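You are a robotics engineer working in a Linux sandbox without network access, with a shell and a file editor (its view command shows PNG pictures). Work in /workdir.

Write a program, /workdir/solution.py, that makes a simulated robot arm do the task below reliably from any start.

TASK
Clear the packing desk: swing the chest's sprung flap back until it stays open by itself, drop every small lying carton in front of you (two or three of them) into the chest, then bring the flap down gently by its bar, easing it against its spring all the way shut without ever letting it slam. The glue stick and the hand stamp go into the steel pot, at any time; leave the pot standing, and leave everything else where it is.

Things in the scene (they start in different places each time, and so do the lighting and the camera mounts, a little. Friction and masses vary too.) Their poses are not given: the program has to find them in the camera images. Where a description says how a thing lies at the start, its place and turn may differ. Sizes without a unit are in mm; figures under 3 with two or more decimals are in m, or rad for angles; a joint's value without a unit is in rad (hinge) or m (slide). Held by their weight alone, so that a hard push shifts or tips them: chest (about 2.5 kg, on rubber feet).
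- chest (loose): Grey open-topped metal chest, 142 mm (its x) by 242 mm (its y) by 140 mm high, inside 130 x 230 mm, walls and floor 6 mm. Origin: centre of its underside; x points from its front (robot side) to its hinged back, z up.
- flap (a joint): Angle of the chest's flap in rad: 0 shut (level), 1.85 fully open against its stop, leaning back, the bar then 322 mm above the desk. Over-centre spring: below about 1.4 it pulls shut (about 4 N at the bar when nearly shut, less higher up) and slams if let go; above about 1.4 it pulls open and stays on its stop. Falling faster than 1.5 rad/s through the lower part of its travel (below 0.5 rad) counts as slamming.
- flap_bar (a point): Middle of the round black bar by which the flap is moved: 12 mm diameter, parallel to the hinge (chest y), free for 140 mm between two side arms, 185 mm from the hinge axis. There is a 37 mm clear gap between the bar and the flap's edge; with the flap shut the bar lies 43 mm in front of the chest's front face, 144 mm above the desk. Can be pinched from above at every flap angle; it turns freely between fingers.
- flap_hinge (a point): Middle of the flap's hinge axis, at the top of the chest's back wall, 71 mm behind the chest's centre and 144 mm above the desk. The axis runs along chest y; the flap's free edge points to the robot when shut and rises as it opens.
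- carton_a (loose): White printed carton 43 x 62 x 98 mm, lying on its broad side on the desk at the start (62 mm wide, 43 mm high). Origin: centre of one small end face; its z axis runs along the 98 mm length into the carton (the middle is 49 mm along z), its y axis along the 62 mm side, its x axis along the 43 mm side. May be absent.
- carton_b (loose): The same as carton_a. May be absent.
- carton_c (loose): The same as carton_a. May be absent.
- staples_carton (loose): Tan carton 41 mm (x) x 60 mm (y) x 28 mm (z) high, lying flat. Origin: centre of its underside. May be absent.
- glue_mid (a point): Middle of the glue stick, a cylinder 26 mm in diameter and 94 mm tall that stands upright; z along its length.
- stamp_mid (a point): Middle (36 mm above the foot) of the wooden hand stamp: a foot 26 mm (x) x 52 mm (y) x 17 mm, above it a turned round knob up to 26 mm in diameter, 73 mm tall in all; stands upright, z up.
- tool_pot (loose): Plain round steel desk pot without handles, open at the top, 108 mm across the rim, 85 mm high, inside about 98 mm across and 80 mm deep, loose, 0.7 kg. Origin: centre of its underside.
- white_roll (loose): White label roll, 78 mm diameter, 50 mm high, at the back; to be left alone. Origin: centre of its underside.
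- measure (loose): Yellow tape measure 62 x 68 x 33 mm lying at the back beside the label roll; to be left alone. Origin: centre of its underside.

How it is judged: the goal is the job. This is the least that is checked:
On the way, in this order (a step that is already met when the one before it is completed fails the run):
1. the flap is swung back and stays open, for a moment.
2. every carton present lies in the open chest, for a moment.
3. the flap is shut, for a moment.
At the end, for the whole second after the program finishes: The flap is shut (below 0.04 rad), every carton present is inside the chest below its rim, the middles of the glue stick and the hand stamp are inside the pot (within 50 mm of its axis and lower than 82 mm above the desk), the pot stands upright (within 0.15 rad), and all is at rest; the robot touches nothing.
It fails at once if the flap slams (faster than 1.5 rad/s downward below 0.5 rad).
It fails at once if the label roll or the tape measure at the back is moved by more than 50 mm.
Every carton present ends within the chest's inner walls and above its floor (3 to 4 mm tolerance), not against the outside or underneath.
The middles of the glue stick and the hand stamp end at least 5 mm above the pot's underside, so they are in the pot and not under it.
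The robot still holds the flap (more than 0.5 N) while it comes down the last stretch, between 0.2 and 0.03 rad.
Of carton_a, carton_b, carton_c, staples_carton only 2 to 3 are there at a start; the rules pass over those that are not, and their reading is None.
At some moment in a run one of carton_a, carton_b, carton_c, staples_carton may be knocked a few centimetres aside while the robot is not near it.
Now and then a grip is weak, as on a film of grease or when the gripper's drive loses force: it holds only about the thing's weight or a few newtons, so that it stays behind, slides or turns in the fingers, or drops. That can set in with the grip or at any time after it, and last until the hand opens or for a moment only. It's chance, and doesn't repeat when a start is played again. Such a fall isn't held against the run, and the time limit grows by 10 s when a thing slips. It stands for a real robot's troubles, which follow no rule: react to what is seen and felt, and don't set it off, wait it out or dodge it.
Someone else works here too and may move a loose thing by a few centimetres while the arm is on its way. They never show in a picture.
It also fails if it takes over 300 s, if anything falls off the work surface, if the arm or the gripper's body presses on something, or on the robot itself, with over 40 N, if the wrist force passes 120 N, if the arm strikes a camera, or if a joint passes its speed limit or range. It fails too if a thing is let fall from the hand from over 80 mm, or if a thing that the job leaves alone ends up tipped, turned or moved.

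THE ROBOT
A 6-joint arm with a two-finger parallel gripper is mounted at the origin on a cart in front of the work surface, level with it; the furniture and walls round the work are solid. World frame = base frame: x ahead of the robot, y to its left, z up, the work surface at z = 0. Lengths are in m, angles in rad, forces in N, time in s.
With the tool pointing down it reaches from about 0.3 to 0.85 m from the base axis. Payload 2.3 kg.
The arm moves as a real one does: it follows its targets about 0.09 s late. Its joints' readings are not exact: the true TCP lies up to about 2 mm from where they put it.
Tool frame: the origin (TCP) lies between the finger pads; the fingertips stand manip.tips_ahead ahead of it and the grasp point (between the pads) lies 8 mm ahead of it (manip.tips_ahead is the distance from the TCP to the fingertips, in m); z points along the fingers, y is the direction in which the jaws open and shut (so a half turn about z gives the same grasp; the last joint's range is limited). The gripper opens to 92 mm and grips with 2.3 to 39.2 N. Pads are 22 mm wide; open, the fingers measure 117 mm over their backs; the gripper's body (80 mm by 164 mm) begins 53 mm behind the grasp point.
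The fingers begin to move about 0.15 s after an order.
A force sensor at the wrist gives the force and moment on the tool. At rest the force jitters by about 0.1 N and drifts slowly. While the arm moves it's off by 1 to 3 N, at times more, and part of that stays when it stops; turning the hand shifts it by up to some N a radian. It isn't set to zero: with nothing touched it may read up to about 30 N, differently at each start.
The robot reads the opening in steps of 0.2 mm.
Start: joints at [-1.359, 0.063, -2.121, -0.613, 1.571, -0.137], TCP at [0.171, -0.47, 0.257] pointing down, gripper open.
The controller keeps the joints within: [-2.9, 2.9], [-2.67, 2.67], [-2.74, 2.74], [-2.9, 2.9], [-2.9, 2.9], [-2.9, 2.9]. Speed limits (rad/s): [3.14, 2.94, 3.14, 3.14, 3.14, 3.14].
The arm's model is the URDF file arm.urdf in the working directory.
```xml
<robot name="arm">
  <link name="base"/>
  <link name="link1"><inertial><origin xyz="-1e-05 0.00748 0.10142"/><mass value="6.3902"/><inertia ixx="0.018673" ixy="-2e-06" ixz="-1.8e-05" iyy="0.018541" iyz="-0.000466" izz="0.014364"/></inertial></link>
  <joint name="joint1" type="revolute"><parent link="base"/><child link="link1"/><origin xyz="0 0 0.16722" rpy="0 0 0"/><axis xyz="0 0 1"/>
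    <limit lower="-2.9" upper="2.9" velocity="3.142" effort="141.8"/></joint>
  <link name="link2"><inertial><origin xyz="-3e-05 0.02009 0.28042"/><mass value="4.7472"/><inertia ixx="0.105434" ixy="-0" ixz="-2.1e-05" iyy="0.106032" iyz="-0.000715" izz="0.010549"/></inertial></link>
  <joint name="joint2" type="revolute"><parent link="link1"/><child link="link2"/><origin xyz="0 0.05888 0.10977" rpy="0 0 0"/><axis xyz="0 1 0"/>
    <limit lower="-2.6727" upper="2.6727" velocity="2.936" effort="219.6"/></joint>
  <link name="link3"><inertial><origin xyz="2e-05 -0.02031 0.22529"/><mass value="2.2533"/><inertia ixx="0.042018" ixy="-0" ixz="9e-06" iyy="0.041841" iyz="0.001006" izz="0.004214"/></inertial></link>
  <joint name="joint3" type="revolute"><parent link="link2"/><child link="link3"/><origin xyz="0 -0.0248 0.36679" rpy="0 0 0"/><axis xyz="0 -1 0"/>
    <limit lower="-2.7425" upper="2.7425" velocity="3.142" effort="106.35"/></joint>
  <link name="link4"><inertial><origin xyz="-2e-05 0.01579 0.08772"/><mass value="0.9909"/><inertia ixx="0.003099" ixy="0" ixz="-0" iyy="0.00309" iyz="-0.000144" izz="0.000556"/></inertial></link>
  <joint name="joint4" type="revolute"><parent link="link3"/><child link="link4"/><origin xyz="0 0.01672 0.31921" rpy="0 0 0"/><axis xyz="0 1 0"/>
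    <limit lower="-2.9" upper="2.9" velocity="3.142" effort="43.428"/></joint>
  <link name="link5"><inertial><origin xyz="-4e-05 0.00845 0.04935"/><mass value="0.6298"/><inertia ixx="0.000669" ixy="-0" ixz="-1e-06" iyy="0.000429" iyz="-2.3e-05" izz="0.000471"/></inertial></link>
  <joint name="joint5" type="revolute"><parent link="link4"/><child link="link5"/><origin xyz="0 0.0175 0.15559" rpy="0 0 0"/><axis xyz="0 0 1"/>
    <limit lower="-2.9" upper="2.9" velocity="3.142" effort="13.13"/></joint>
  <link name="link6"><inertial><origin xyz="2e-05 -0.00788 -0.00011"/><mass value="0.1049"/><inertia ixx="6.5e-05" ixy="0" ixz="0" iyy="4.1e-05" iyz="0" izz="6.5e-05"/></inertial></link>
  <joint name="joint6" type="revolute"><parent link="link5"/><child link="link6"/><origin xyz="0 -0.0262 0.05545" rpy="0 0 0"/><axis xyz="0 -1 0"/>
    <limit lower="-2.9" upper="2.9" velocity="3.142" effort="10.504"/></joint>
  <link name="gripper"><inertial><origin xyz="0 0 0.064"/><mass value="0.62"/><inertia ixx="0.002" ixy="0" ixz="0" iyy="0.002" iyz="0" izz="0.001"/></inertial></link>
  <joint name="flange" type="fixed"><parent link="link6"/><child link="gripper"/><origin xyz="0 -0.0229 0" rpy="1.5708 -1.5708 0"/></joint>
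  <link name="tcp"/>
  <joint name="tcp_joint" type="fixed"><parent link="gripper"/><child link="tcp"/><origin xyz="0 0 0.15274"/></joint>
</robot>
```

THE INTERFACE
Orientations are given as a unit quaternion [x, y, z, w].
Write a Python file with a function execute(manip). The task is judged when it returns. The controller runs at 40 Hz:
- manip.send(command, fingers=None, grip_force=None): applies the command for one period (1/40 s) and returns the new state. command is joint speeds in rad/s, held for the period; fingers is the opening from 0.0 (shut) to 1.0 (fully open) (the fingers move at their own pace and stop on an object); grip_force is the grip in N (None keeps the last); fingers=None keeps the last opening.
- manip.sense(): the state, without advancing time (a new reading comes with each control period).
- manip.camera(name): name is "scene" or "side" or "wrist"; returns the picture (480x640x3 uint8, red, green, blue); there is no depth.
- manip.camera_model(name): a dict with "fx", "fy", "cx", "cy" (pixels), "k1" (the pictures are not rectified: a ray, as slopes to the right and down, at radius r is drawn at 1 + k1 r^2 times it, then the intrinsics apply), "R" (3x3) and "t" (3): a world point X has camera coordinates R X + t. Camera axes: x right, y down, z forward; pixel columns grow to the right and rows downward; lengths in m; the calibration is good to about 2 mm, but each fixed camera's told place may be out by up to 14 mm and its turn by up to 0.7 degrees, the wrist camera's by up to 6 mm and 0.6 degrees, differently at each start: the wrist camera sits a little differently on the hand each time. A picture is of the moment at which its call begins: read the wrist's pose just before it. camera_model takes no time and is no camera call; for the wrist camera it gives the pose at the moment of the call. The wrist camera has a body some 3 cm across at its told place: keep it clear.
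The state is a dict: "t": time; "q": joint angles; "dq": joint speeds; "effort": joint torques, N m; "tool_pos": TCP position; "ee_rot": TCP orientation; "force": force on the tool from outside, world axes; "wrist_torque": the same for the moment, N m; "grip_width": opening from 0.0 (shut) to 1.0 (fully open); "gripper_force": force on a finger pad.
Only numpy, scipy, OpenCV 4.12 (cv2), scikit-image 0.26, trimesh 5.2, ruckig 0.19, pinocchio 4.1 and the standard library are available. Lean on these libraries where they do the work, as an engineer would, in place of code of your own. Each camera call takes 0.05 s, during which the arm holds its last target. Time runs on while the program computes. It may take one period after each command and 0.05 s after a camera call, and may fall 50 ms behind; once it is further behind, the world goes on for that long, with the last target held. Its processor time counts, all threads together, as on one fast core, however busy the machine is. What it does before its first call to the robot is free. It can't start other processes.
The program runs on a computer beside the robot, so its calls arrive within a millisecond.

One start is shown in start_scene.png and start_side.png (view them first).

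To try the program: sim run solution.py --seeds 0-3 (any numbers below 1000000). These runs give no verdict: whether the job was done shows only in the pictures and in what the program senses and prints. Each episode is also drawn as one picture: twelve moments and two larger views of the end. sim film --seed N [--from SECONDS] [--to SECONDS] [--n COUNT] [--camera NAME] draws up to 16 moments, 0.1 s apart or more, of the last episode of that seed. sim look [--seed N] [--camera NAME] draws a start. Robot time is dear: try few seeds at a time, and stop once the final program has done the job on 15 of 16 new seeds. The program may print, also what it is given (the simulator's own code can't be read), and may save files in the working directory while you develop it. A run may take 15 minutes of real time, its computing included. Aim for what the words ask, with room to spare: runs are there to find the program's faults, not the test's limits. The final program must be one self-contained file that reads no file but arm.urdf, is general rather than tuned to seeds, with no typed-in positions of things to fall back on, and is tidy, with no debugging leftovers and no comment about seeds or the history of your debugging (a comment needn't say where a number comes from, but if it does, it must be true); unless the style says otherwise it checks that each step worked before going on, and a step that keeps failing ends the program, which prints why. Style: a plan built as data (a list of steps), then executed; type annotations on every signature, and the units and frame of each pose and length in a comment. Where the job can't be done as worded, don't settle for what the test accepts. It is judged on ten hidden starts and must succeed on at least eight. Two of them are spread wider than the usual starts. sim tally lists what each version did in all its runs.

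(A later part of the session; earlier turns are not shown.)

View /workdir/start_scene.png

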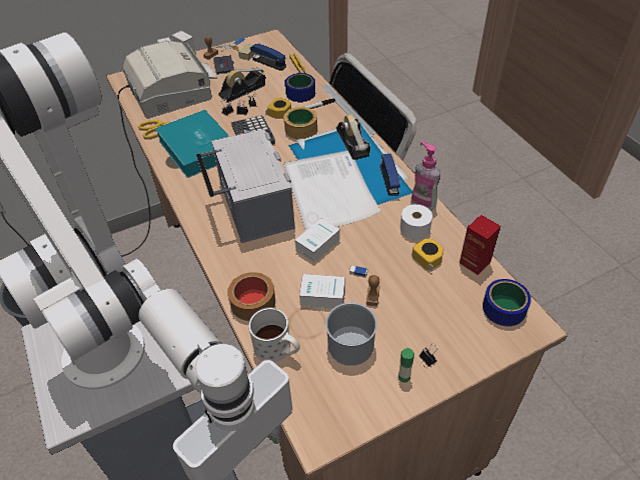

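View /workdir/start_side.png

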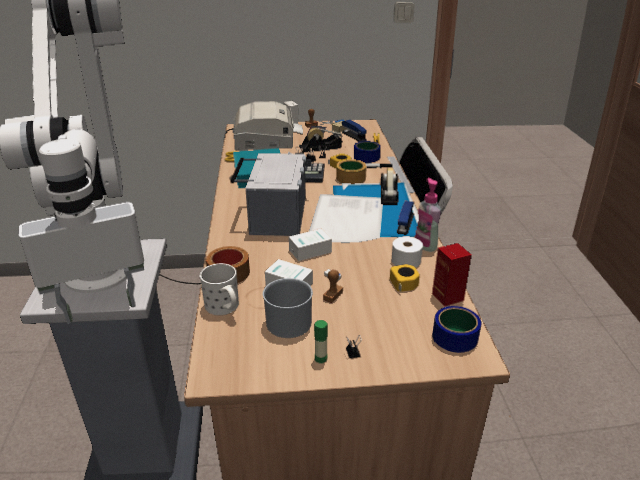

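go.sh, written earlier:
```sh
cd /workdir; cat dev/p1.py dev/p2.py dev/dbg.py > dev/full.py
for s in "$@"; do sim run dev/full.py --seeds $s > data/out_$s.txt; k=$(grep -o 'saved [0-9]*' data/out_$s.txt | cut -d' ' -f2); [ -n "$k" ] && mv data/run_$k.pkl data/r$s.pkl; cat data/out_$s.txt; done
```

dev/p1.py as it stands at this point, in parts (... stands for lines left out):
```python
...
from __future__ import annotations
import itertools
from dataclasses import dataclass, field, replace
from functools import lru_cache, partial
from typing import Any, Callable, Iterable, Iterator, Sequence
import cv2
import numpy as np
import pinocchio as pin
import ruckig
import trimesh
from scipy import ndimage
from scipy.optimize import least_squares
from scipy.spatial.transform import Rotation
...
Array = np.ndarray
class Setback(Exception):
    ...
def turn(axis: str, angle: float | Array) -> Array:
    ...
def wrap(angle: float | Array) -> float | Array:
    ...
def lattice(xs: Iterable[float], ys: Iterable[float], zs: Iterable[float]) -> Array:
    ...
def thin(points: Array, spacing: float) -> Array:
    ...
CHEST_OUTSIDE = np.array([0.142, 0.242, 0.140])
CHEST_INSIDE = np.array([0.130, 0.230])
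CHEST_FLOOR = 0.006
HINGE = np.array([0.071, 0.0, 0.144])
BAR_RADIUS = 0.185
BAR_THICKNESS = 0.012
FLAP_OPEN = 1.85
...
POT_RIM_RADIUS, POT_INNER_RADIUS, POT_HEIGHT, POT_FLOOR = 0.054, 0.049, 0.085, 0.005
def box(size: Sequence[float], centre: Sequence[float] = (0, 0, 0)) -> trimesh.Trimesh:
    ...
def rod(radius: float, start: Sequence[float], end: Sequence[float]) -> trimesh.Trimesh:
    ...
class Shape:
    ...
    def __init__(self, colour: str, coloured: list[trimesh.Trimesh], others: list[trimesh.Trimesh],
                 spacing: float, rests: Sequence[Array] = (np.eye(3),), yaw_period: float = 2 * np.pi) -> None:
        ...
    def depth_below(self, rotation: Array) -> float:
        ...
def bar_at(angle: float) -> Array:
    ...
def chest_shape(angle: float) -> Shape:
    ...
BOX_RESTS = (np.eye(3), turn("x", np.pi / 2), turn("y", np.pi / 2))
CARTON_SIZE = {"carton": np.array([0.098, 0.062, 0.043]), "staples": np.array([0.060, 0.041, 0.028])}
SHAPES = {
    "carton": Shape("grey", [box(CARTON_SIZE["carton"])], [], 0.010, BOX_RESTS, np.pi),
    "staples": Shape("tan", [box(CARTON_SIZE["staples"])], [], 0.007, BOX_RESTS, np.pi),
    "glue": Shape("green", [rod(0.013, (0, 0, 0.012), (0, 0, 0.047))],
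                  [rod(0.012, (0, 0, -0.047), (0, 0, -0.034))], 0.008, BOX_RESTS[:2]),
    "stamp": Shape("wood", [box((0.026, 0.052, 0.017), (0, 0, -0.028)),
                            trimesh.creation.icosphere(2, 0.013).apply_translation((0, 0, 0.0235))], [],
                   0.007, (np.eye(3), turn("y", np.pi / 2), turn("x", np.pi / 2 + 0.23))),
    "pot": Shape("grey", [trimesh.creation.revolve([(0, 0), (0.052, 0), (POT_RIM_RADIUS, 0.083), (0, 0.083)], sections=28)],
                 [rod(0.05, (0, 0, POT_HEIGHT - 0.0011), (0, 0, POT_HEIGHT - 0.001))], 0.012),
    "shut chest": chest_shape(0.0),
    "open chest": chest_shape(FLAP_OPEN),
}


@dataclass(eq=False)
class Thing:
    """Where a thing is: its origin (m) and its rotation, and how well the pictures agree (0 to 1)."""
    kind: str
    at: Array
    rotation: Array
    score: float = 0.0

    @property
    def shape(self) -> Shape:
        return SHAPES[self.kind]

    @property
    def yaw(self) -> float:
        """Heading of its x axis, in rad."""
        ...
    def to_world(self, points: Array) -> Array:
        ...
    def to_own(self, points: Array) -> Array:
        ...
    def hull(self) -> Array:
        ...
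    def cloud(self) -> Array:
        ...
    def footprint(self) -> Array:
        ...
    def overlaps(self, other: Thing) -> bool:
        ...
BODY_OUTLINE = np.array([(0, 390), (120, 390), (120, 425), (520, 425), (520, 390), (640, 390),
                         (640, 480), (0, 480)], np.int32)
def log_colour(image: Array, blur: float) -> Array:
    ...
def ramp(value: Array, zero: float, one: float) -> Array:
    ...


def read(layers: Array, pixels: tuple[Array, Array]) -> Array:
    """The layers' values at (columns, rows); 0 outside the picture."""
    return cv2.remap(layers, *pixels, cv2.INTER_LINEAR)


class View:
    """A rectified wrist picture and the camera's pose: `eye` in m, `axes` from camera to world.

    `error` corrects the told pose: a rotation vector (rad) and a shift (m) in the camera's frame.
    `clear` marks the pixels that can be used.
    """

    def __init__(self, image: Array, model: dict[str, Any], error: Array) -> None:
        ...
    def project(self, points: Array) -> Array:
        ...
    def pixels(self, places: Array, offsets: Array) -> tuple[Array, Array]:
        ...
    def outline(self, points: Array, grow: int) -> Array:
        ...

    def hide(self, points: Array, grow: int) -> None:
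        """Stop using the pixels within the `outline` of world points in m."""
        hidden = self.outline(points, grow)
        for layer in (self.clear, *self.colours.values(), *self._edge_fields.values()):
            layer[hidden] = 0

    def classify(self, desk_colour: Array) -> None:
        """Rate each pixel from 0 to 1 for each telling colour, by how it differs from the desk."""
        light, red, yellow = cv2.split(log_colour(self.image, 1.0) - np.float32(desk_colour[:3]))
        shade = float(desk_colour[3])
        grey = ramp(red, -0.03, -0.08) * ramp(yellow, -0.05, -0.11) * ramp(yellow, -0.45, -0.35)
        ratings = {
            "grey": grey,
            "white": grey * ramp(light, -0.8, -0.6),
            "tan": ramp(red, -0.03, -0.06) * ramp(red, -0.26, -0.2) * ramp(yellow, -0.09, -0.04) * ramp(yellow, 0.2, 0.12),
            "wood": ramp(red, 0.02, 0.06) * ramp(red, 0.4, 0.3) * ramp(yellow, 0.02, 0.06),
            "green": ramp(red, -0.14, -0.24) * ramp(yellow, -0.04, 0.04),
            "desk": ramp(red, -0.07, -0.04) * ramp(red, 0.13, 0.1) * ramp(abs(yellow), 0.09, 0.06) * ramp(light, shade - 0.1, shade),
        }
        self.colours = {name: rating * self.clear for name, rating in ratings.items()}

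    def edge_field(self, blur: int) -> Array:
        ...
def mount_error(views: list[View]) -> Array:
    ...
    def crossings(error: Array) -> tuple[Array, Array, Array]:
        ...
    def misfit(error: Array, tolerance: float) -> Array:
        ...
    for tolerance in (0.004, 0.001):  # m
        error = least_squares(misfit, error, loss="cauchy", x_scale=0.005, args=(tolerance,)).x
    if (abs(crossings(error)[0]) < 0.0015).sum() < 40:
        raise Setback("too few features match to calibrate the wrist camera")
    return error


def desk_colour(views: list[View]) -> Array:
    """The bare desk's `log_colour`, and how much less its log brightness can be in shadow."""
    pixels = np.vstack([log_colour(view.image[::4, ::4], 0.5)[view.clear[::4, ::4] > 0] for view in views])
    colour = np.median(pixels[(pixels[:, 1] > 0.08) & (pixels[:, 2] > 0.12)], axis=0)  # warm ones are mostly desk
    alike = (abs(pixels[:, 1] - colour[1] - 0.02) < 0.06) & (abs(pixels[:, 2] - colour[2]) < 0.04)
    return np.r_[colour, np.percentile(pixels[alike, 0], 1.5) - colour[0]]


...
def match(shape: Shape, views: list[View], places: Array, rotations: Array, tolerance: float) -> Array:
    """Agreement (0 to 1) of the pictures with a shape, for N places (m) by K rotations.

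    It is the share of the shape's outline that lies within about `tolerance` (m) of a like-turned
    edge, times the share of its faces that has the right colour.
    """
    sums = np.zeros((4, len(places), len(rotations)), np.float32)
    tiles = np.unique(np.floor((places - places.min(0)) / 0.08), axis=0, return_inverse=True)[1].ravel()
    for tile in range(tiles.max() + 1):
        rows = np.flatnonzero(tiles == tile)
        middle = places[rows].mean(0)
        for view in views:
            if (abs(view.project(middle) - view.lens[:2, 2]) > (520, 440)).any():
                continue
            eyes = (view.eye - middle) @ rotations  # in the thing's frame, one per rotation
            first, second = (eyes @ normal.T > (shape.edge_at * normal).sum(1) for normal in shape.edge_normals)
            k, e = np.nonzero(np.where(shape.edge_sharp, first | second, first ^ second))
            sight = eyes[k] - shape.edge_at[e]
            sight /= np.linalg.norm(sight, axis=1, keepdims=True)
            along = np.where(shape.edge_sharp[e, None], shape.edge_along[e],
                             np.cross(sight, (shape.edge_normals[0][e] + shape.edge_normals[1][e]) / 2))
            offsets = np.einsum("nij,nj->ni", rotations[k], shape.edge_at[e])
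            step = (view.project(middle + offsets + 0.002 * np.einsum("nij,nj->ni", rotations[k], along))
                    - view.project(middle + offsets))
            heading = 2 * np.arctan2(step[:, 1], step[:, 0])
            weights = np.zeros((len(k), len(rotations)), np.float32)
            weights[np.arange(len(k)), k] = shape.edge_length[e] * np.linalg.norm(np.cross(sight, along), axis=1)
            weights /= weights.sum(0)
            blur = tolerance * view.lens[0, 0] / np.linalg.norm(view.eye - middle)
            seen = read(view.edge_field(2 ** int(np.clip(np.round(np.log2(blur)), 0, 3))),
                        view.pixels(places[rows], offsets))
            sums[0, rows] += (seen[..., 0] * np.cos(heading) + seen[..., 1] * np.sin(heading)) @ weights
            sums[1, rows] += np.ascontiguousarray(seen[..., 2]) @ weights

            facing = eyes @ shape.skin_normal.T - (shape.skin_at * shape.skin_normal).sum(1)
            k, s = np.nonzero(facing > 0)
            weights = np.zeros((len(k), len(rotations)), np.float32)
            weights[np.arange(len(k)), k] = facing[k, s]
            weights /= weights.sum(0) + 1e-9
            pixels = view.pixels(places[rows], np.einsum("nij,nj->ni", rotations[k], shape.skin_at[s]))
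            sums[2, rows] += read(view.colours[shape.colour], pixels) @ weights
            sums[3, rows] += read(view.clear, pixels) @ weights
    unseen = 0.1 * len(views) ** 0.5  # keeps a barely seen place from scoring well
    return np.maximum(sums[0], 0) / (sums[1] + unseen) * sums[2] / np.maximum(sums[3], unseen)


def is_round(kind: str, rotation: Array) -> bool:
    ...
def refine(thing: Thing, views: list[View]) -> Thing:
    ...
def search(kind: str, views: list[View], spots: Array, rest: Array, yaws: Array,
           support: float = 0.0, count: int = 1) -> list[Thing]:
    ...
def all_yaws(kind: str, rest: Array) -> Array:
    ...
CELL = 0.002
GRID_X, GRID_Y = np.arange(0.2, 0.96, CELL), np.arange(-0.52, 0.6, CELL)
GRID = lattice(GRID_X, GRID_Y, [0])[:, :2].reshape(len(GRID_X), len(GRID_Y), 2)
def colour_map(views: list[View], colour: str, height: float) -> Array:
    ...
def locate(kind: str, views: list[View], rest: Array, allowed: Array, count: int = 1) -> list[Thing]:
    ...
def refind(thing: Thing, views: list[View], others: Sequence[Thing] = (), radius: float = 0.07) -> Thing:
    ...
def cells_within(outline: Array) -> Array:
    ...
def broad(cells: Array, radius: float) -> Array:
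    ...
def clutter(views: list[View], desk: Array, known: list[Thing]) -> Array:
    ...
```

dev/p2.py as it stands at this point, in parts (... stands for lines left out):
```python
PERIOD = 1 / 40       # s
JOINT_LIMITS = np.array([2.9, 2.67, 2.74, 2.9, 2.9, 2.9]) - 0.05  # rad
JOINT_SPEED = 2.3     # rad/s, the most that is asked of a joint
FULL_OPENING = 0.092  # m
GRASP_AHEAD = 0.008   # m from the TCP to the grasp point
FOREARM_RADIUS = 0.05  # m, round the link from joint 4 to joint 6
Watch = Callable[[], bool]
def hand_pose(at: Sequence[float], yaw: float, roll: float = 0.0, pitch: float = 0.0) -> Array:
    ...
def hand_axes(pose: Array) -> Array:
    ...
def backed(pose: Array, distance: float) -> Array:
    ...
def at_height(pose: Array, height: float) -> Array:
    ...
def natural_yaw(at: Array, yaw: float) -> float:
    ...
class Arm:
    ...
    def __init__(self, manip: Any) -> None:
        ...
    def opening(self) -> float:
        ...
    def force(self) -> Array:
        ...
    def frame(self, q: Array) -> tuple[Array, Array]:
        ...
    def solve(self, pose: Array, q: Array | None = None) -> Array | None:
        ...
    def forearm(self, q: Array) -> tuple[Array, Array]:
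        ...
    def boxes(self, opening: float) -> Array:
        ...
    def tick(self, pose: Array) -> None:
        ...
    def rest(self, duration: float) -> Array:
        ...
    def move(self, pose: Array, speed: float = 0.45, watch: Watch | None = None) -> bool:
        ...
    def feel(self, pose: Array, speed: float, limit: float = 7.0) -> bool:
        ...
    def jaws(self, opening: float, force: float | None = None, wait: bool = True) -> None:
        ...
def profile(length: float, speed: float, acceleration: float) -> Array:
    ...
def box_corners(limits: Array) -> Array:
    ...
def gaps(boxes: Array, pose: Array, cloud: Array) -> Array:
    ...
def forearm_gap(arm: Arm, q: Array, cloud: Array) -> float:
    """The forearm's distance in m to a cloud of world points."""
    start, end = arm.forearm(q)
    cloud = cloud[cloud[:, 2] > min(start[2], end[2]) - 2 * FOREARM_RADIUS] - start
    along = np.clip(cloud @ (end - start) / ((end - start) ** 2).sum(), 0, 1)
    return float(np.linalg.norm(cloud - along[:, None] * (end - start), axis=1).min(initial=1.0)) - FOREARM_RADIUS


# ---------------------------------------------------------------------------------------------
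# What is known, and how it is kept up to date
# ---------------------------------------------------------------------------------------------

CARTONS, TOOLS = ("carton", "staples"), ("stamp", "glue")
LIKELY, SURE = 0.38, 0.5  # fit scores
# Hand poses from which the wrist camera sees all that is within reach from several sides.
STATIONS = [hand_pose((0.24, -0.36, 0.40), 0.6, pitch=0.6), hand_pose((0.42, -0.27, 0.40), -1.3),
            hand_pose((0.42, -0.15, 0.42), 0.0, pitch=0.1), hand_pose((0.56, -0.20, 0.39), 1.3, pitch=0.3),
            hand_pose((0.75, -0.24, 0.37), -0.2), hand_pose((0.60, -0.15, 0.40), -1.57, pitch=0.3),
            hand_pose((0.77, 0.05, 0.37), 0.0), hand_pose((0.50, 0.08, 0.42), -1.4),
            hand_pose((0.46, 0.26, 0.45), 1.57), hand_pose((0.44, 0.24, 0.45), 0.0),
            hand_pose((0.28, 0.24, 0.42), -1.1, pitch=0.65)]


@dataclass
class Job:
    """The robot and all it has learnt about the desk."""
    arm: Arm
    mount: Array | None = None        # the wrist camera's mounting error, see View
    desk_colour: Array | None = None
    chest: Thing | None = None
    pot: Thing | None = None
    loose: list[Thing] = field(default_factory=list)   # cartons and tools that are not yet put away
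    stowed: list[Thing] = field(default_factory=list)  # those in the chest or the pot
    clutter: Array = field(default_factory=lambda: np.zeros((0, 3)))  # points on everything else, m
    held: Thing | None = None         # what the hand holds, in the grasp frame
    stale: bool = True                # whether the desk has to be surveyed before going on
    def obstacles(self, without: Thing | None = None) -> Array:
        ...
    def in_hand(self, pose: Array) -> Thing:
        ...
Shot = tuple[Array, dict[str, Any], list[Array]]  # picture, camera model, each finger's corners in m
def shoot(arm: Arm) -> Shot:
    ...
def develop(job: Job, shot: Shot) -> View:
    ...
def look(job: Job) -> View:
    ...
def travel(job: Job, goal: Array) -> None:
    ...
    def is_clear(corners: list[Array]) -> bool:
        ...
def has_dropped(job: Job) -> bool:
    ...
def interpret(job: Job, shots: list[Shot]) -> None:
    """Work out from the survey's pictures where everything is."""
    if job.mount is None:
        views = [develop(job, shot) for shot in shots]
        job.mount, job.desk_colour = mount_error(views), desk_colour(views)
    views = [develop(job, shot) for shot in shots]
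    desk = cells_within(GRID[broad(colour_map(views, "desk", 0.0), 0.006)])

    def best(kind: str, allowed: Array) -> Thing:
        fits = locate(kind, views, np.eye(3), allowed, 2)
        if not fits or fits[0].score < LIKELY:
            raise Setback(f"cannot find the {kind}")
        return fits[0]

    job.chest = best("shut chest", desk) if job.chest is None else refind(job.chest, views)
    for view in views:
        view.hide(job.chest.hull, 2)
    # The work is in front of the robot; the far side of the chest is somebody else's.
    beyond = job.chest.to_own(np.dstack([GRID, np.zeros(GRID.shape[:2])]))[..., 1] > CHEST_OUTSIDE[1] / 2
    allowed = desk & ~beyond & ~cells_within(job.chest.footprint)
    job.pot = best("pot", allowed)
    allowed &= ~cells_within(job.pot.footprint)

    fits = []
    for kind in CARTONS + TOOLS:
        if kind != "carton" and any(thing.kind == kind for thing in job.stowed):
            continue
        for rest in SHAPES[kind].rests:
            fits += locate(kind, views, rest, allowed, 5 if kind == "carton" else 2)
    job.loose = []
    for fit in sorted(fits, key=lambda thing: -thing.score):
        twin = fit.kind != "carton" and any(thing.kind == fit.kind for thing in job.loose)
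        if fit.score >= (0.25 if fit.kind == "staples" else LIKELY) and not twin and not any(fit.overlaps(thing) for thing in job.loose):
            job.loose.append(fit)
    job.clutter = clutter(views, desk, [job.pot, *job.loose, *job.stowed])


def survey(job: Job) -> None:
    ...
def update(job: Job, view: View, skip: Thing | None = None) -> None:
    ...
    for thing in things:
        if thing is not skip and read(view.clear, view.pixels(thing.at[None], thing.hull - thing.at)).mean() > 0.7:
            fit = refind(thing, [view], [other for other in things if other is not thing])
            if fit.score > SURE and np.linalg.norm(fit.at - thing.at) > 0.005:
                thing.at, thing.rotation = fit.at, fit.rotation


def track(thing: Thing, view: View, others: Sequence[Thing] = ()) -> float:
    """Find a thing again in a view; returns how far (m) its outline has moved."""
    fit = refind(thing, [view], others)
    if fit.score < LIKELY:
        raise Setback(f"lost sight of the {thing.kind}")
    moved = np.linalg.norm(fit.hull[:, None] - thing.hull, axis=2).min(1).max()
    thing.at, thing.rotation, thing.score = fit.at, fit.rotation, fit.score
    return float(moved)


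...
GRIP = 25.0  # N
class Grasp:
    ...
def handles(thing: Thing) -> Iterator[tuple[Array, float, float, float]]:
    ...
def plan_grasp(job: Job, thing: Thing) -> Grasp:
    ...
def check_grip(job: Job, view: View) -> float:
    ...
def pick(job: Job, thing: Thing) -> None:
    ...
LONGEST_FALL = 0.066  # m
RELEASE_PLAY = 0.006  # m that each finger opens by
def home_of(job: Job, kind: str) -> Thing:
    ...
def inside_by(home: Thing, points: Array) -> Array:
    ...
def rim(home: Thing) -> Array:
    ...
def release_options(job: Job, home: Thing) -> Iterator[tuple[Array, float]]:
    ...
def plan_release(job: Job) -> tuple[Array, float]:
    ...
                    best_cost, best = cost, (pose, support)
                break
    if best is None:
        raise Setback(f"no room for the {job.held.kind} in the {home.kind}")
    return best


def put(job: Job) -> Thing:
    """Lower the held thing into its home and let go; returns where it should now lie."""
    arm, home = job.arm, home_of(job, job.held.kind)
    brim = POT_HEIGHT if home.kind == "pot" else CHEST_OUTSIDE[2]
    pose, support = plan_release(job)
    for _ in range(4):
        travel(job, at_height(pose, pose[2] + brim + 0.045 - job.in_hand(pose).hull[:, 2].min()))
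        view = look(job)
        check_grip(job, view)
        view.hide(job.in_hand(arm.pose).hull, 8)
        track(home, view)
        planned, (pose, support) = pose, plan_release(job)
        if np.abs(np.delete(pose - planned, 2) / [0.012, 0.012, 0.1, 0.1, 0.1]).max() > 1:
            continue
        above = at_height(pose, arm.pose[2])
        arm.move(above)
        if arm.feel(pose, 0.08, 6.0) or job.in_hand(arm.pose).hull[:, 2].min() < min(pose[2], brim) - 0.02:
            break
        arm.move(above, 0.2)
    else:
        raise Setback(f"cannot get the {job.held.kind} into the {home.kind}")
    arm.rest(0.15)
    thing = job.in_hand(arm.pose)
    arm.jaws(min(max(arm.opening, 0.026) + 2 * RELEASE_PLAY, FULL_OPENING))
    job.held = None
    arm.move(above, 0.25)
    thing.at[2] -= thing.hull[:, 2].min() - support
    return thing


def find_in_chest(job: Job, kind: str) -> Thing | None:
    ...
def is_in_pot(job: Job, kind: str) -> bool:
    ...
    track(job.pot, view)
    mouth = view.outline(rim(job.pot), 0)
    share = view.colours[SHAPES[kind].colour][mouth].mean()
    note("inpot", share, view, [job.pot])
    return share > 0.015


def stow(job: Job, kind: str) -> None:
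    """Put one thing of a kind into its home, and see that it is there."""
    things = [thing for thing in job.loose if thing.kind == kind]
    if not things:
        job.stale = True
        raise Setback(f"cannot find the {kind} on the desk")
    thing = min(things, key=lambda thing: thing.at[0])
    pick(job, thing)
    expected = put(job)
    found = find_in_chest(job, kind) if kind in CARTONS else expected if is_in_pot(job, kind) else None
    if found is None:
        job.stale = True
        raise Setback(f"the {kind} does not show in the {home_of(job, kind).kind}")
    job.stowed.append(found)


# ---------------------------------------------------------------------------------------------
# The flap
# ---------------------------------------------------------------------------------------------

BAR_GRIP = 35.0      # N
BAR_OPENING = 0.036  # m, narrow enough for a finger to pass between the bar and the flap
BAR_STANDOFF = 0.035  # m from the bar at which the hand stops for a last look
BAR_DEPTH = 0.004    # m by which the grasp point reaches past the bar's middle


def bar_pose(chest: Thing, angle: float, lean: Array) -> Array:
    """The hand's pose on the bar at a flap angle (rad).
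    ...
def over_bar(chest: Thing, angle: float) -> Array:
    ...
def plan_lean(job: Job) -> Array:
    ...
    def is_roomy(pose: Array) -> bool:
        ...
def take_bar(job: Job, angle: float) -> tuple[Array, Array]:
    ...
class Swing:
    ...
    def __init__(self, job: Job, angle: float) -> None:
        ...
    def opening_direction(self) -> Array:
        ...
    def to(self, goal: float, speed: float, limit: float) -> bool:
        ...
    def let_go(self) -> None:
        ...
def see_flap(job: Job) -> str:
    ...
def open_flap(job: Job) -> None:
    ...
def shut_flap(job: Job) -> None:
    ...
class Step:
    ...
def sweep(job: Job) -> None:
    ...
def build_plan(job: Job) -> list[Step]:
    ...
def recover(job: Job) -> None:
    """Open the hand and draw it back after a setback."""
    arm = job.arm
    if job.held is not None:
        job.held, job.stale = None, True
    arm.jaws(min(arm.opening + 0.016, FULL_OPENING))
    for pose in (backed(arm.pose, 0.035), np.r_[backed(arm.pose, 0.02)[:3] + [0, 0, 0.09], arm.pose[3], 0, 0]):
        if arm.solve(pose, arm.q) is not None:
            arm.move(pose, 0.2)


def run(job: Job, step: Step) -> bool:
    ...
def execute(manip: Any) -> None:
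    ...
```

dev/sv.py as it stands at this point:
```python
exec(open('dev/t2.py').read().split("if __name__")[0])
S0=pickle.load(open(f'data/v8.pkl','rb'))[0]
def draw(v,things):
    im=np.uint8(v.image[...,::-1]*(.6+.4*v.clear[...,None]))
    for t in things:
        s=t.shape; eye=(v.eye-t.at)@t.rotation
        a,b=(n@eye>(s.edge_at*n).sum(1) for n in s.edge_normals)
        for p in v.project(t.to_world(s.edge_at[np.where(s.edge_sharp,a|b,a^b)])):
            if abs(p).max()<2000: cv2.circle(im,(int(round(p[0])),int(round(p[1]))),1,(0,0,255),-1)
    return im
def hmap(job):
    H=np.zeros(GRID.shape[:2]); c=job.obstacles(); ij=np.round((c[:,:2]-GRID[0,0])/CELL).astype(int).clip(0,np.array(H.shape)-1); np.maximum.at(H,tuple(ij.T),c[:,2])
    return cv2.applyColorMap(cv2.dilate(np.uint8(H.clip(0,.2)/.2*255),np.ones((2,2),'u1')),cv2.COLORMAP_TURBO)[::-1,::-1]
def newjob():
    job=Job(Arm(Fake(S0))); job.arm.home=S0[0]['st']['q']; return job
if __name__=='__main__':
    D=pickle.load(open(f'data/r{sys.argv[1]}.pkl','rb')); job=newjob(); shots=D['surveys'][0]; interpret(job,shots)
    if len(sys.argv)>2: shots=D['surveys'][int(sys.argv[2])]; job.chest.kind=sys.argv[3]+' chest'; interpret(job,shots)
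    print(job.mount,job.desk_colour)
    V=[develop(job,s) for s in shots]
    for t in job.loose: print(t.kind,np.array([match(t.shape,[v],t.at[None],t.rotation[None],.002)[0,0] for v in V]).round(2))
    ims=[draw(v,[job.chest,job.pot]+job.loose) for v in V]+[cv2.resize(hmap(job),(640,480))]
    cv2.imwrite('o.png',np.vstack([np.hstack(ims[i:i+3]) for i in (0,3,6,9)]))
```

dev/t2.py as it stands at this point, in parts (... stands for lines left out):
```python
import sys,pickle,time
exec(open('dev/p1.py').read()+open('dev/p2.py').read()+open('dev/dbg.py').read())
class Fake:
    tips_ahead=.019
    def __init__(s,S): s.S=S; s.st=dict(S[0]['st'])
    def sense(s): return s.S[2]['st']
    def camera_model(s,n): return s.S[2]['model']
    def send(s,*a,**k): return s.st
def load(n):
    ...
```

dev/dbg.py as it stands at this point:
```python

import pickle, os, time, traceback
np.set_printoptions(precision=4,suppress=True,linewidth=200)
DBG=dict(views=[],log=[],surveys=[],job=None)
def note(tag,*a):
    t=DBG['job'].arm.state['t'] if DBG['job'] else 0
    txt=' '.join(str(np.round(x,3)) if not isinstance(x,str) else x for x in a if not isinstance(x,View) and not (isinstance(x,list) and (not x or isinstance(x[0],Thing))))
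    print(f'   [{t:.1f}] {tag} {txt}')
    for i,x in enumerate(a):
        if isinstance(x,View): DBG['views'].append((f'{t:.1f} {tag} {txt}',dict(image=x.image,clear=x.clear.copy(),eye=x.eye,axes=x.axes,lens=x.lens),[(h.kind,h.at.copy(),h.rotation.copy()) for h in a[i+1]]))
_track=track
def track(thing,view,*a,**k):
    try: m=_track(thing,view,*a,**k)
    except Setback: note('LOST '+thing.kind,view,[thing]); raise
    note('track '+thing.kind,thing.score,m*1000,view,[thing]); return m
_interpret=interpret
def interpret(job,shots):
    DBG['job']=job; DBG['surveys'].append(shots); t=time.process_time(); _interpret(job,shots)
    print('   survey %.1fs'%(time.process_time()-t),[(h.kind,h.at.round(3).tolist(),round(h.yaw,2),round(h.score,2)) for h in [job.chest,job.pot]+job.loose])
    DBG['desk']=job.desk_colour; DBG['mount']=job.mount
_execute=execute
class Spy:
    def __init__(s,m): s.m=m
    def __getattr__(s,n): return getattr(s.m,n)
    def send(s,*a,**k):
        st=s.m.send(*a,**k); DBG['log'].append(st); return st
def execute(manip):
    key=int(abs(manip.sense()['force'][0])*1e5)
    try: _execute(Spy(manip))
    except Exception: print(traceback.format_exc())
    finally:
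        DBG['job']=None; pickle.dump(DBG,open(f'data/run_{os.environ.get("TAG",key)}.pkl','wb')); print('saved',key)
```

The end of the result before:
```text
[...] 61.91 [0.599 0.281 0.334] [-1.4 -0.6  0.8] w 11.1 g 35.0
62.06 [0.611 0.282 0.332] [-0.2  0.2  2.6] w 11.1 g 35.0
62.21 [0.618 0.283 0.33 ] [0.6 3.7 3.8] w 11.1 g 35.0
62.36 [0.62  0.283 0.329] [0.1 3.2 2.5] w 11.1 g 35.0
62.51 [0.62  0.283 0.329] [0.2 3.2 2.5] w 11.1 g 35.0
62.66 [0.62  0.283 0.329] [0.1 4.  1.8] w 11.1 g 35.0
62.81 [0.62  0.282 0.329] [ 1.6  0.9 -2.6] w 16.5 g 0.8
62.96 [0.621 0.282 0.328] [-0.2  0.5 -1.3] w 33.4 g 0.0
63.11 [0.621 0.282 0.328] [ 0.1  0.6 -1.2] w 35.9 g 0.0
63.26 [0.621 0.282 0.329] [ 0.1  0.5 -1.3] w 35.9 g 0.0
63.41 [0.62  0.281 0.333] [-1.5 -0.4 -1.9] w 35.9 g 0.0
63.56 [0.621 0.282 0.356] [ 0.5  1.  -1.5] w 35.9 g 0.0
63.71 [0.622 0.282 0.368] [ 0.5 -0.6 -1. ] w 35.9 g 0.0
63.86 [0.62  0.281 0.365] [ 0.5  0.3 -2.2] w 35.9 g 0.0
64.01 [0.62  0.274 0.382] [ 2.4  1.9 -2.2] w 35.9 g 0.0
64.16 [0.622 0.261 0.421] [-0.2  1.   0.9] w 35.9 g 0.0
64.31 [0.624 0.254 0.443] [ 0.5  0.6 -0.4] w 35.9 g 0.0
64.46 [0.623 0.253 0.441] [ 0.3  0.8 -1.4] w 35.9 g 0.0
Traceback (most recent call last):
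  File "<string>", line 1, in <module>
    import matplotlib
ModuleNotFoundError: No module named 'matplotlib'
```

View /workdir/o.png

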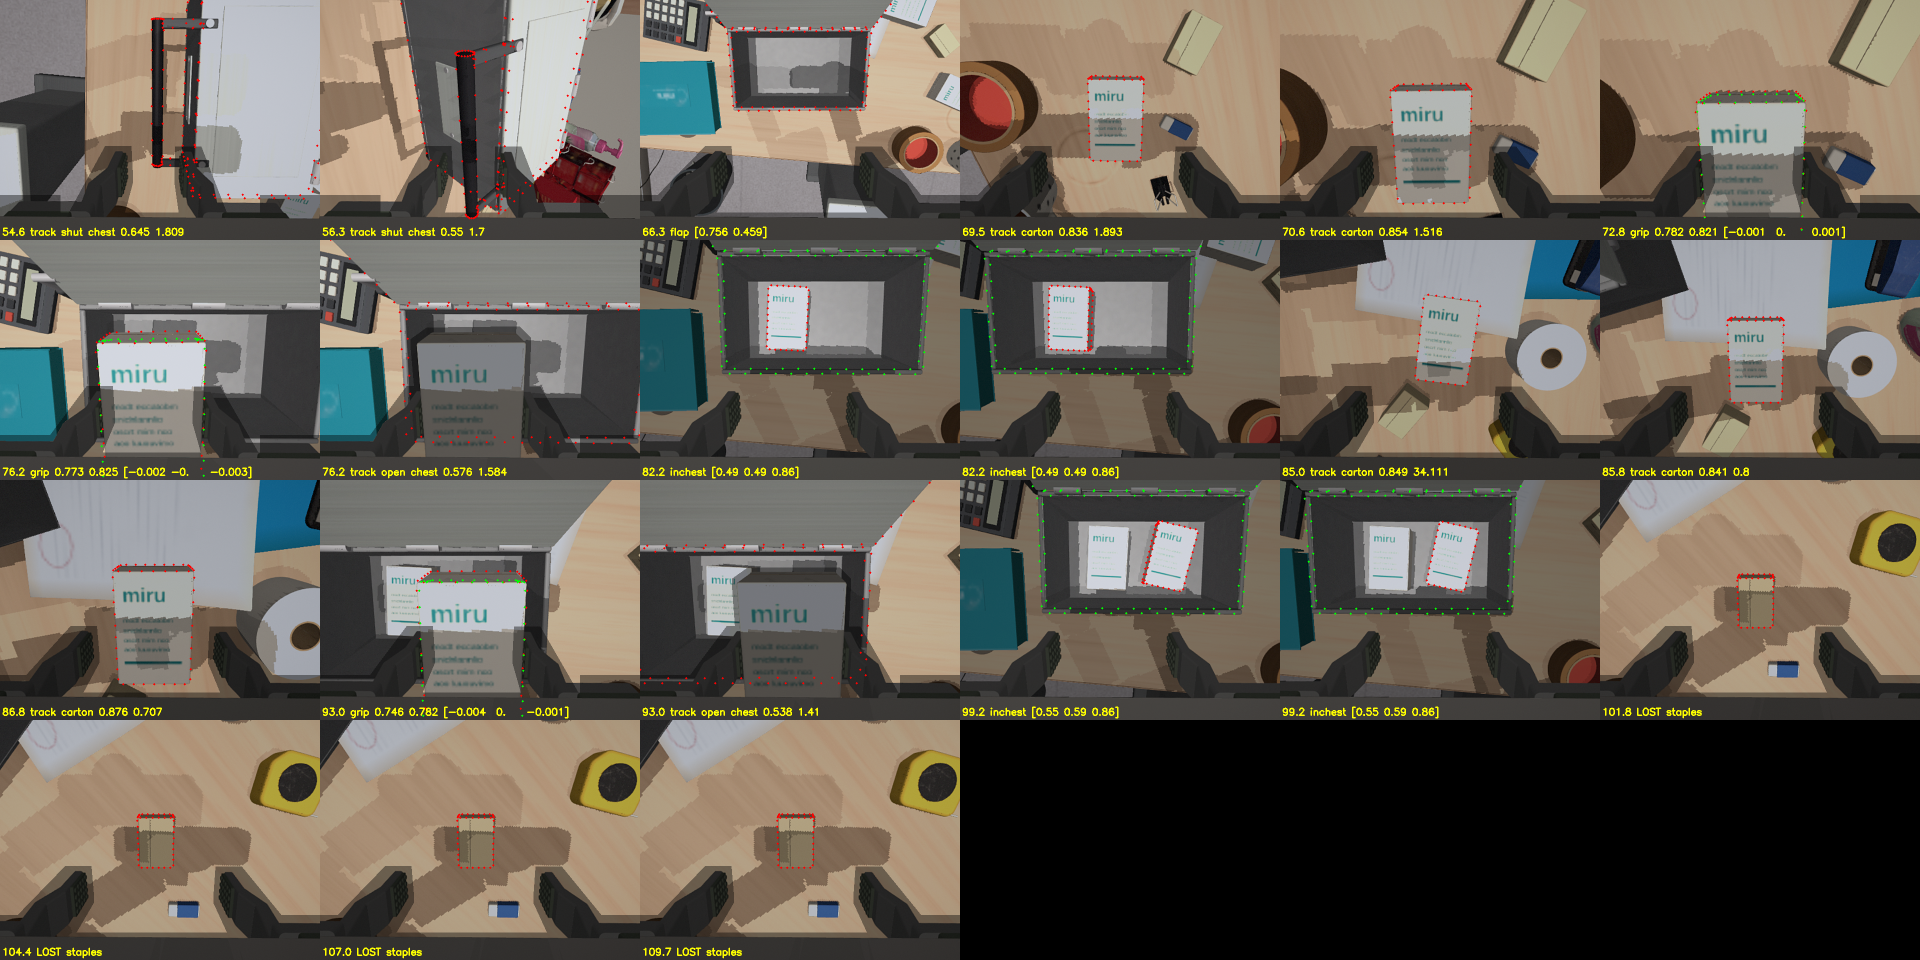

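```bash
cd /workdir; python3 - <<'E'
s=open('dev/p1.py').read()
a=s.index('def desk_colour');b=s.index('# ----',a)
s=s[:a]+'''def measure_light(views: list[View]) -> Light:
    """Learn the bare desk's colour from the views."""
    pixels = np.vstack([log_colour(view.image[::4, ::4], 0.5)[view.clear[::4, ::4] > 0] for view in views])
    lit = np.median(pixels[(pixels[:, 1] > 0.08) & (pixels[:, 2] > 0.12)], axis=0)  # warm ones are mostly desk
    desk = pixels[(abs(pixels[:, 1] - lit[1] - 0.02) < 0.06) & (abs(pixels[:, 2] - lit[2]) < 0.04)]
    dark = desk[desk[:, 0] < np.percentile(desk[:, 0], 6)]
    return Light(lit, np.r_[lit[0], np.median(dark[:, 1:], axis=0)], float(np.percentile(desk[:, 0], 1.5) - lit[0]))


'''+s[b:]
s=s.replace('''class View:''','''@dataclass
class Light:
    """The bare desk's `log_colour` in the light and in shadow, which differ where the light saturates it."""
    lit: Array
    shaded: Array
    shadow_depth: float  # how much lower its log brightness is in the deepest shadows


class View:''')
a=s.index('    def classify(');b=s.index('        grey = ramp')
s=s[:a]+'''    def classify(self, desk: Light) -> None:
        """Rate each pixel from 0 to 1 for each telling colour, by how it differs from the desk."""
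        reds = cv2.GaussianBlur(np.float32(self.image[..., 0]), (0, 0), 1.0)
        lit = ramp(reds / np.percentile(reds[::4, ::4], 98), 0.8, 0.92)[..., None]
        reference = np.float32(desk.shaded + lit * np.float32(desk.lit - desk.shaded))
        light, red, yellow = cv2.split(log_colour(self.image, 1.0) - reference)
        shade = desk.shadow_depth
'''+s[b:]
s=s.replace('''    return np.maximum(sums[0], 0) / (sums[1] + unseen) * sums[2] / np.maximum(sums[3], unseen)''','''    return np.maximum(sums[0], 0) / (sums[1] + unseen) * (0.2 + 0.8 * sums[2] / np.maximum(sums[3], unseen))''')
s=s.replace("edge, times the share of its faces that has the right colour.","edge, marked down by the share of its faces that has the wrong colour.")
open('dev/p1.py','w').write(s)
s=open('dev/p2.py').read()
s=s.replace("desk_colour: Array | None","light: Light | None").replace("job.desk_colour","job.light").replace("desk_colour(views)","measure_light(views)")
s=s.replace('''def track(thing: Thing, view: View, others: Sequence[Thing] = ()) -> float:''','''def track(job: Job, thing: Thing, view: View, others: Sequence[Thing] = ()) -> float:''')
s=s.replace('''        raise Setback(f"lost sight of the {thing.kind}")''','''        job.stale = True
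        raise Setback(f"lost sight of the {thing.kind}")''')
import re
s=re.sub(r'(?<!def )track\((?!job,)','track(job, ',s)
a=s.index('def stow(');b=s.index('# ----',a)
s=s[:a]+'''def stow(job: Job, kind: str) -> None:
    """Put one thing of a kind into its home, and see that it is there."""
    things = [thing for thing in job.loose if thing.kind == kind]
    if things:
        pick(job, min(things, key=lambda thing: thing.at[0]))
        put(job)
    if kind in CARTONS:
        found = find_in_chest(job, kind)
    else:
        found = (job.left_hand or replace(job.pot, kind=kind)) if is_in_pot(job, kind) else None
    if found is None and kind in CARTONS and not things:
        if job.left_hand is None:
            return  # it was never picked up and a second survey does not show it: there is none
        if inside_by(job.chest, job.left_hand.at[None])[0] > 0:
            found = job.left_hand  # it left the hand over the chest and is not on the desk: it lies askew
    if found is None:
        job.stale = True
        raise Setback(f"the {kind} does not show in the {home_of(job, kind).kind}")
    job.stowed.append(found)
    job.left_hand = None


'''+s[b:]
s=s.replace('''    stale: bool = True ''','''    left_hand: Thing | None = None    # where the thing that last left the hand should be, until it is seen
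    stale: bool = True ''')
s=s.replace('''def put(job: Job) -> Thing:
    """Lower the held thing into its home and let go; returns where it should now lie."""''','''def put(job: Job) -> None:
    """Lower the held thing into its home and let go."""''')
s=s.replace('''    thing = job.in_hand(arm.pose)
    arm.jaws(min(max(arm.opening, 0.026) + 2 * RELEASE_PLAY, FULL_OPENING))
    job.held = None
    arm.move(above, 0.25)
    thing.at[2] -= thing.hull[:, 2].min() - support
    return thing
''','''    arm.jaws(min(max(arm.opening, 0.026) + 2 * RELEASE_PLAY, FULL_OPENING))
    job.let_go(support)
    arm.move(above, 0.25)
''')
s=s.replace('''

Shot = ''','''
    def let_go(self, support: float) -> None:
        """Note that the held thing has left the hand and fallen to a height in m."""
        self.left_hand, self.held = self.in_hand(self.arm.pose), None
        self.left_hand.at[2] -= self.left_hand.hull[:, 2].min() - support


Shot = ''')
s=s.replace('''        job.held, job.stale = None, True
''','''        job.let_go(CHEST_FLOOR)
        job.stale = True
''')
open('dev/p2.py','w').write(s)
s=open('dev/dbg.py').read()
s=s.replace("def track(thing,","def track(job,thing,").replace("_track(thing,","_track(job,thing,").replace("DBG['desk']=job.desk_colour","DBG['desk']=dict(job.light.__dict__)")
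open('dev/dbg.py','w').write(s)
E
sed -i 's/job.desk_colour/job.light/' dev/sv.py; export OMP_NUM_THREADS=1; python3 dev/sv.py 8; python3 dev/t2.py 8 9 11 12 16 18 | grep -v '^s\|^c\|^g'
```

```text
   survey 8.5s [('shut chest', [0.502, 0.272, 0.0], 0.09, 0.65), ('pot', [0.421, -0.299, 0.0], 0.0, 0.8), ('carton', [0.476, -0.091, 0.022], 1.27, 0.86), ('glue', [0.589, -0.399, 0.047], 0.0, 0.74), ('stamp', [0.631, -0.191, 0.037], -2.68, 0.63), ('carton', [0.634, 0.039, 0.022], 1.51, 0.62), ('staples', [0.587, -0.083, 0.014], 0.81, 0.53)]
[ 0.0019 -0.0062 -0.0002  0.0016 -0.0016  0.0001] Light(lit=array([5.0684, 0.137 , 0.1842], dtype=float32), shaded=array([5.0684, 0.1879, 0.2001], dtype=float32), shadow_depth=-0.4556150436401367)
carton [0.81 0.88 0.82 0.86 0.79 0.79 0.66 0.85 0.59 0.82 0.73]
glue [0.7  0.7  0.77 0.   0.68 0.71 0.   0.   0.   0.   0.  ]
stamp [0.34 0.56 0.64 0.79 0.65 0.77 0.66 0.   0.   0.   0.42]
carton [0.57 0.28 0.72 0.7  0.59 0.73 0.79 0.78 0.54 0.19 0.12]
staples [0.5  0.74 0.81 0.85 0.64 0.84 0.67 0.81 0.52 0.   0.  ]
   survey 8.0s [('shut chest', [0.502, 0.272, 0.0], 0.09, 0.65), ('pot', [0.421, -0.298, 0.0], 0.0, 0.8), ('carton', [0.476, -0.091, 0.022], 1.27, 0.88), ('staples', [0.587, -0.083, 0.014], 0.81, 0.82), ('carton', [0.634, 0.039, 0.022], 1.51, 0.8), ('glue', [0.589, -0.399, 0.047], 0.0, 0.76), ('stamp', [0.631, -0.191, 0.037], -2.7, 0.73)]
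lean [-0.8 -0.3]
    rel [ 0.0147 -0.0104  0.068 ] [-0.6165  0.      0.    ] 0.005 fall 0.002 0.02
    rel [-0.01    0.0218  0.101 ] [-0.6165  0.      0.    ] 0.005 fall 0.014 0.02
    rel [-0.0039  0.048   0.0977] [0.09 0.   0.1 ] 0.006 fall 0.056 0.01
    rel [-0.0039 -0.048   0.0977] [0.09 0.   0.1 ] 0.006 fall 0.056 0.01
    rel [-0.0032  0.      0.0783] [0.09 0.   0.1 ] 0.05734589458442064 fall 0.002 0.02
   survey 8.3s [('shut chest', [0.513, 0.158, 0.0], 0.09, 0.68), ('pot', [0.459, -0.305, 0.0], 0.0, 0.82), ('carton', [0.687, -0.122, 0.022], 2.26, 0.88), ('carton', [0.481, -0.112, 0.022], 0.34, 0.85), ('staples', [0.571, -0.023, 0.014], 2.65, 0.81), ('glue', [0.636, -0.194, 0.047], 0.0, 0.76), ('stamp', [0.593, -0.338, 0.037], -1.44, 0.67)]
lean [-0.6 -0.6]
    rel [ 0.015 -0.01   0.068] [-0.5864  0.      0.    ] 0.005 fall 0.002 0.02
    rel [-0.0107  0.0215  0.101 ] [-0.5864  0.      0.    ] 0.005 fall 0.014 0.02
    rel [-0.0159  0.048   0.0965] [0.0853 0.     0.1   ] 0.006 fall 0.056 0.01
    rel [ 0.008  -0.048   0.1049] [0.0853 0.     0.1   ] 0.006 fall 0.062 0.01
    rel [0.0041 0.048  0.0987] [0.0853 0.     0.1   ] 0.057345894584420645 fall 0.002 0.02
   survey 8.7s [('shut chest', [0.49, 0.289, 0.0], -0.14, 0.68), ('pot', [0.386, -0.301, 0.0], 0.0, 0.82), ('carton', [0.529, -0.261, 0.022], 0.73, 0.91), ('carton', [0.577, 0.022, 0.022], 1.74, 0.85), ('staples', [0.664, -0.255, 0.014], -0.05, 0.78), ('glue', [0.701, -0.152, 0.047], 0.0, 0.76), ('stamp', [0.62, -0.186, 0.037], 2.03, 0.7)]
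lean [-0.8 -0. ]
    rel [ 0.0142 -0.0111  0.068 ] [-0.6623  0.      0.    ] 0.005 fall 0.002 0.02
    rel [-0.009   0.0222  0.101 ] [-0.6623  0.      0.    ] 0.005 fall 0.014 0.02
    rel [-0.0084  0.048   0.0973] [-0.1353  0.      0.1   ] 0.006 fall 0.038 0.01
    rel [-0.0039 -0.048   0.0977] [-0.1353  0.      0.1   ] 0.006 fall 0.056 0.01
    rel [-0.0032 -0.048   0.0963] [-0.1353  0.      0.1   ] 0.05734589458442062 fall 0.020 0.02
   survey 8.2s [('shut chest', [0.5, 0.208, 0.0], -0.09, 0.65), ('pot', [0.379, -0.375, 0.0], 0.0, 0.78), ('carton', [0.473, -0.021, 0.022], 0.58, 0.9), ('carton', [0.553, -0.111, 0.022], 1.35, 0.86), ('staples', [0.643, 0.012, 0.014], 2.59, 0.83), ('glue', [0.581, -0.41, 0.047], 0.0, 0.76), ('stamp', [0.634, -0.266, 0.037], -0.02, 0.69)]
lean [-0.8 -0.3]
    rel [ 0.0128 -0.0127  0.068 ] [-0.78  0.    0.  ] 0.005 fall 0.002 0.02
    rel [-0.0063  0.0231  0.101 ] [-0.78  0.    0.  ] 0.005 fall 0.014 0.02
    rel [-0.0175  0.048   0.0978] [-0.0947  0.      0.1   ] 0.006 fall 0.050 0.01
    rel [-0.0039 -0.048   0.0977] [-0.0947  0.      0.1   ] 0.006 fall 0.056 0.01
    rel [-0.0032 -0.048   0.0963] [-0.0947  0.      0.1   ] 0.057345894584420645 fall 0.020 0.02
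   survey 8.3s [('shut chest', [0.449, 0.292, 0.0], -0.04, 0.66), ('pot', [0.389, -0.365, 0.0], 0.0, 0.78), ('carton', [0.635, -0.109, 0.022], 2.26, 0.9), ('carton', [0.499, -0.005, 0.022], -0.01, 0.87), ('staples', [0.705, -0.051, 0.014], 2.09, 0.84), ('glue', [0.49, -0.311, 0.047], 0.0, 0.68), ('stamp', [0.622, -0.246, 0.037], -1.44, 0.68)]
lean [-0.8 -0.3]
    rel [ 0.0131 -0.0123  0.068 ] [-0.7543  0.      0.    ] 0.005 fall 0.002 0.02
    rel [-0.0069  0.023   0.101 ] [-0.7543  0.      0.    ] 0.005 fall 0.014 0.02
    rel [-0.0039  0.048   0.0977] [-0.0447  0.      0.1   ] 0.006 fall 0.056 0.01
    rel [-0.0063 -0.048   0.0959] [-0.0447  0.      0.1   ] 0.006 fall 0.044 0.01
    rel [-0.0025  0.048   0.0965] [-0.0447  0.      0.1   ] 0.056122935230496995 fall 0.020 0.02
   survey 8.5s [('shut chest', [0.466, 0.244, 0.0], -0.12, 0.64), ('pot', [0.375, -0.304, 0.0], 0.0, 0.81), ('glue', [0.501, -0.35, 0.047], 0.0, 0.76), ('stamp', [0.696, -0.164, 0.037], 1.49, 0.71), ('staples', [0.434, -0.102, 0.014], 0.39, 0.7), ('carton', [0.575, -0.141, 0.022], 2.66, 0.68)]
lean [-0.8 -0.3]
    rel [ 0.014  -0.0113  0.068 ] [-0.6816  0.      0.    ] 0.005 fall 0.002 0.02
    rel [-0.0086  0.0224  0.101 ] [-0.6816  0.      0.    ] 0.005 fall 0.014 0.02
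    rel [-0.0039  0.048   0.0977] [-0.12  0.    0.1 ] 0.006 fall 0.056 0.01
    rel [-0.0058 -0.02    0.0706] [-0.12  0.    0.1 ] 0.006 fall 0.032 0.02
[ WARN:0@51.925] global loadsave.cpp:1063 imwrite_ Unsupported depth image for selected encoder is fallbacked to CV_8U.
```

```bash
cd /workdir; sed -i 's/^for s in "$@"; do \(.*\); cat data\/out_$s.txt; done/for s in "$@"; do \1; grep -v "${HIDE:-^$}" data\/out_$s.txt; done/' dev/go.sh; time HIDE='track\|inpot' bash dev/go.sh 9 16
```

```text
seed 9: ran (107.73 s, 8.66 s of it while the program computed)
  peaks (forces smoothed over 0.04 s; joint_speed as a share of its limit): {'wrist_N': 8.11, 'joint_speed': 0.65}; upsets: ['staples_carton knocked at 43.2 s', 'carton_a was moved 22 mm at 44.9 s']
  printed:
       survey 8.5s [('shut chest', [0.513, 0.158, 0.0], 0.08, 0.67), ('pot', [0.46, -0.305, 0.0], 0.0, 0.8), ('carton', [0.481, -0.112, 0.022], 0.34, 0.81), ('carton', [0.688, -0.122, 0.022], 2.26, 0.8), ('staples', [0.571, -0.023, 0.014], 2.65, 0.77), ('glue', [0.636, -0.194, 0.047], 0.0, 0.69), ('stamp', [0.593, -0.338, 0.037], 1.7, 0.63)]
     20.6 s  survey the desk: done
       [34.3] grip 0.561 0.565 [-0.001  0.     0.003]
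       [36.9] grip 0.632 0.652 [-0.002  0.     0.001]
       [37.7] grip 0.658 0.665 [-0.002  0.     0.001]
     42.8 s  put the stamp into the pot: done
       [47.6] grip 0.625 0.665 [-0.003  0.     0.005]
       [50.2] grip 0.607 0.661 [-0.003  0.     0.005]
     54.3 s  put the glue into the pot: done
       [56.9] lean [-0.6 -0.6]
       [68.5] flap [0.751 0.502]
     68.5 s  swing the flap open: done
       [74.2] grip 0.751 0.774 [-0.     0.     0.002]
       [77.3] grip 0.74 0.722 [ 0.    -0.     0.003]
       [83.5] inchest [0.4  0.43 0.86]
       [83.5] inchest [0.4  0.43 0.86]
     83.5 s  put a carton into the chest: done
       [90.8] grip 0.776 0.783 [-0.001 -0.    -0.   ]
       [94.6] grip 0.755 0.786 [-0.004 -0.    -0.006]
       [100.7] inchest [0.46 0.54 0.84]
       [100.7] inchest [0.46 0.54 0.84]
    100.7 s  put a carton into the chest: done
    100.7 s  put a staples into the chest, try 1: no room to grasp the staples
    102.8 s  put a staples into the chest, try 2: no room to grasp the staples
    104.5 s  put a staples into the chest, try 3: no room to grasp the staples
    106.2 s  put a staples into the chest, try 4: no room to grasp the staples
    Stopped: could not put a staples into the chest in 4 tries.
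    saved 483963
seed 9 drawn, picture: /workdir/pics/film_11_9.png
1 run
seed 16: stopped at 192.10 s: the program stopped with an error, or used up its computing time (192.1 s, 12.03 s of it while the program computed)
  peaks (forces smoothed over 0.04 s; joint_speed as a share of its limit): {'wrist_N': 24.99, 'joint_speed': 0.67}; upsets: ['carton_a was moved 20 mm at 30.2 s']
  printed:
    Traceback (most recent call last):
      File "/workdir/dev/full.py", line 1452, in execute
        DBG['job']=None; pickle.dump(DBG,open(f'data/run_{os.environ.get("TAG",key)}.pkl','wb')); print('saved',key)
                         ~~~~~~~~~~~^^^^^^^^^^^^^^^^^^^^^^^^^^^^^^^^^^^^^^^^^^^^^^^^^^^^^^^^^^^^
    OSError: [Errno 27] File too large
       survey 10.4s [('shut chest', [0.448, 0.292, 0.0], -0.04, 0.62), ('pot', [0.389, -0.365, 0.0], 0.0, 0.76), ('carton', [0.499, -0.005, 0.022], -0.01, 0.82), ('carton', [0.635, -0.109, 0.022], 2.26, 0.82), ('staples', [0.705, -0.05, 0.014], 2.09, 0.73), ('glue', [0.49, -0.311, 0.047], 0.0, 0.64), ('stamp', [0.622, -0.246, 0.037], -1.44, 0.59)]
     20.6 s  survey the desk: done
       [33.9] grip 0.614 0.627 [ 0.    -0.    -0.001]
       [36.6] grip 0.686 0.709 [-0.001  0.     0.001]
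     41.6 s  put the stamp into the pot: done
       [46.2] grip 0.621 0.672 [-0.004  0.     0.01 ]
       [48.4] grip 0.604 0.652 [-0.004  0.     0.009]
     52.5 s  put the glue into the pot: done
       [55.2] lean [-0.8 -0.3]
       [66.8] flap [0.758 0.532]
     66.8 s  swing the flap open: done
       [72.7] grip 0.686 0.806 [-0.001  0.     0.003]
       [76.5] grip 0.76 0.824 [-0.002  0.     0.003]
       [82.5] inchest [0.44 0.47 0.89]
       [82.5] inchest [0.44 0.47 0.89]
     82.5 s  put a carton into the chest: done
       [89.3] grip 0.827 0.827 [0. 0. 0.]
       [93.3] grip 0.78 0.814 [-0.    -0.     0.006]
       [99.4] inchest [0.53 0.53 0.87]
       [99.4] inchest [0.53 0.53 0.87]
     99.4 s  put a carton into the chest: done
       [106.3] grip 0.748 0.781 [-0.002 -0.     0.002]
       [110.6] grip 0.517 0.667 [-0.005  0.     0.008]
       [113.7] grip 0.518 0.668 [-0.007  0.     0.009]
       [116.7] grip 0.513 0.668 [-0.007  0.     0.011]
       [119.7] grip 0.512 0.671 [-0.007 -0.     0.011]
    122.6 s  put a staples into the chest, try 1: cannot get the staples into the open chest
    144.8 s  put a staples into the chest, try 2: cannot find the pot
    168.3 s  put a staples into the chest, try 3: cannot find the pot
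    192.1 s  put a staples into the chest, try 4: cannot find the pot
    Stopped: could not put a staples into the chest in 4 tries.
seed 16 drawn, picture: /workdir/pics/film_12_16.png
1 run

real	4m58.581s
user	0m0.095s
sys	0m0.017s
```

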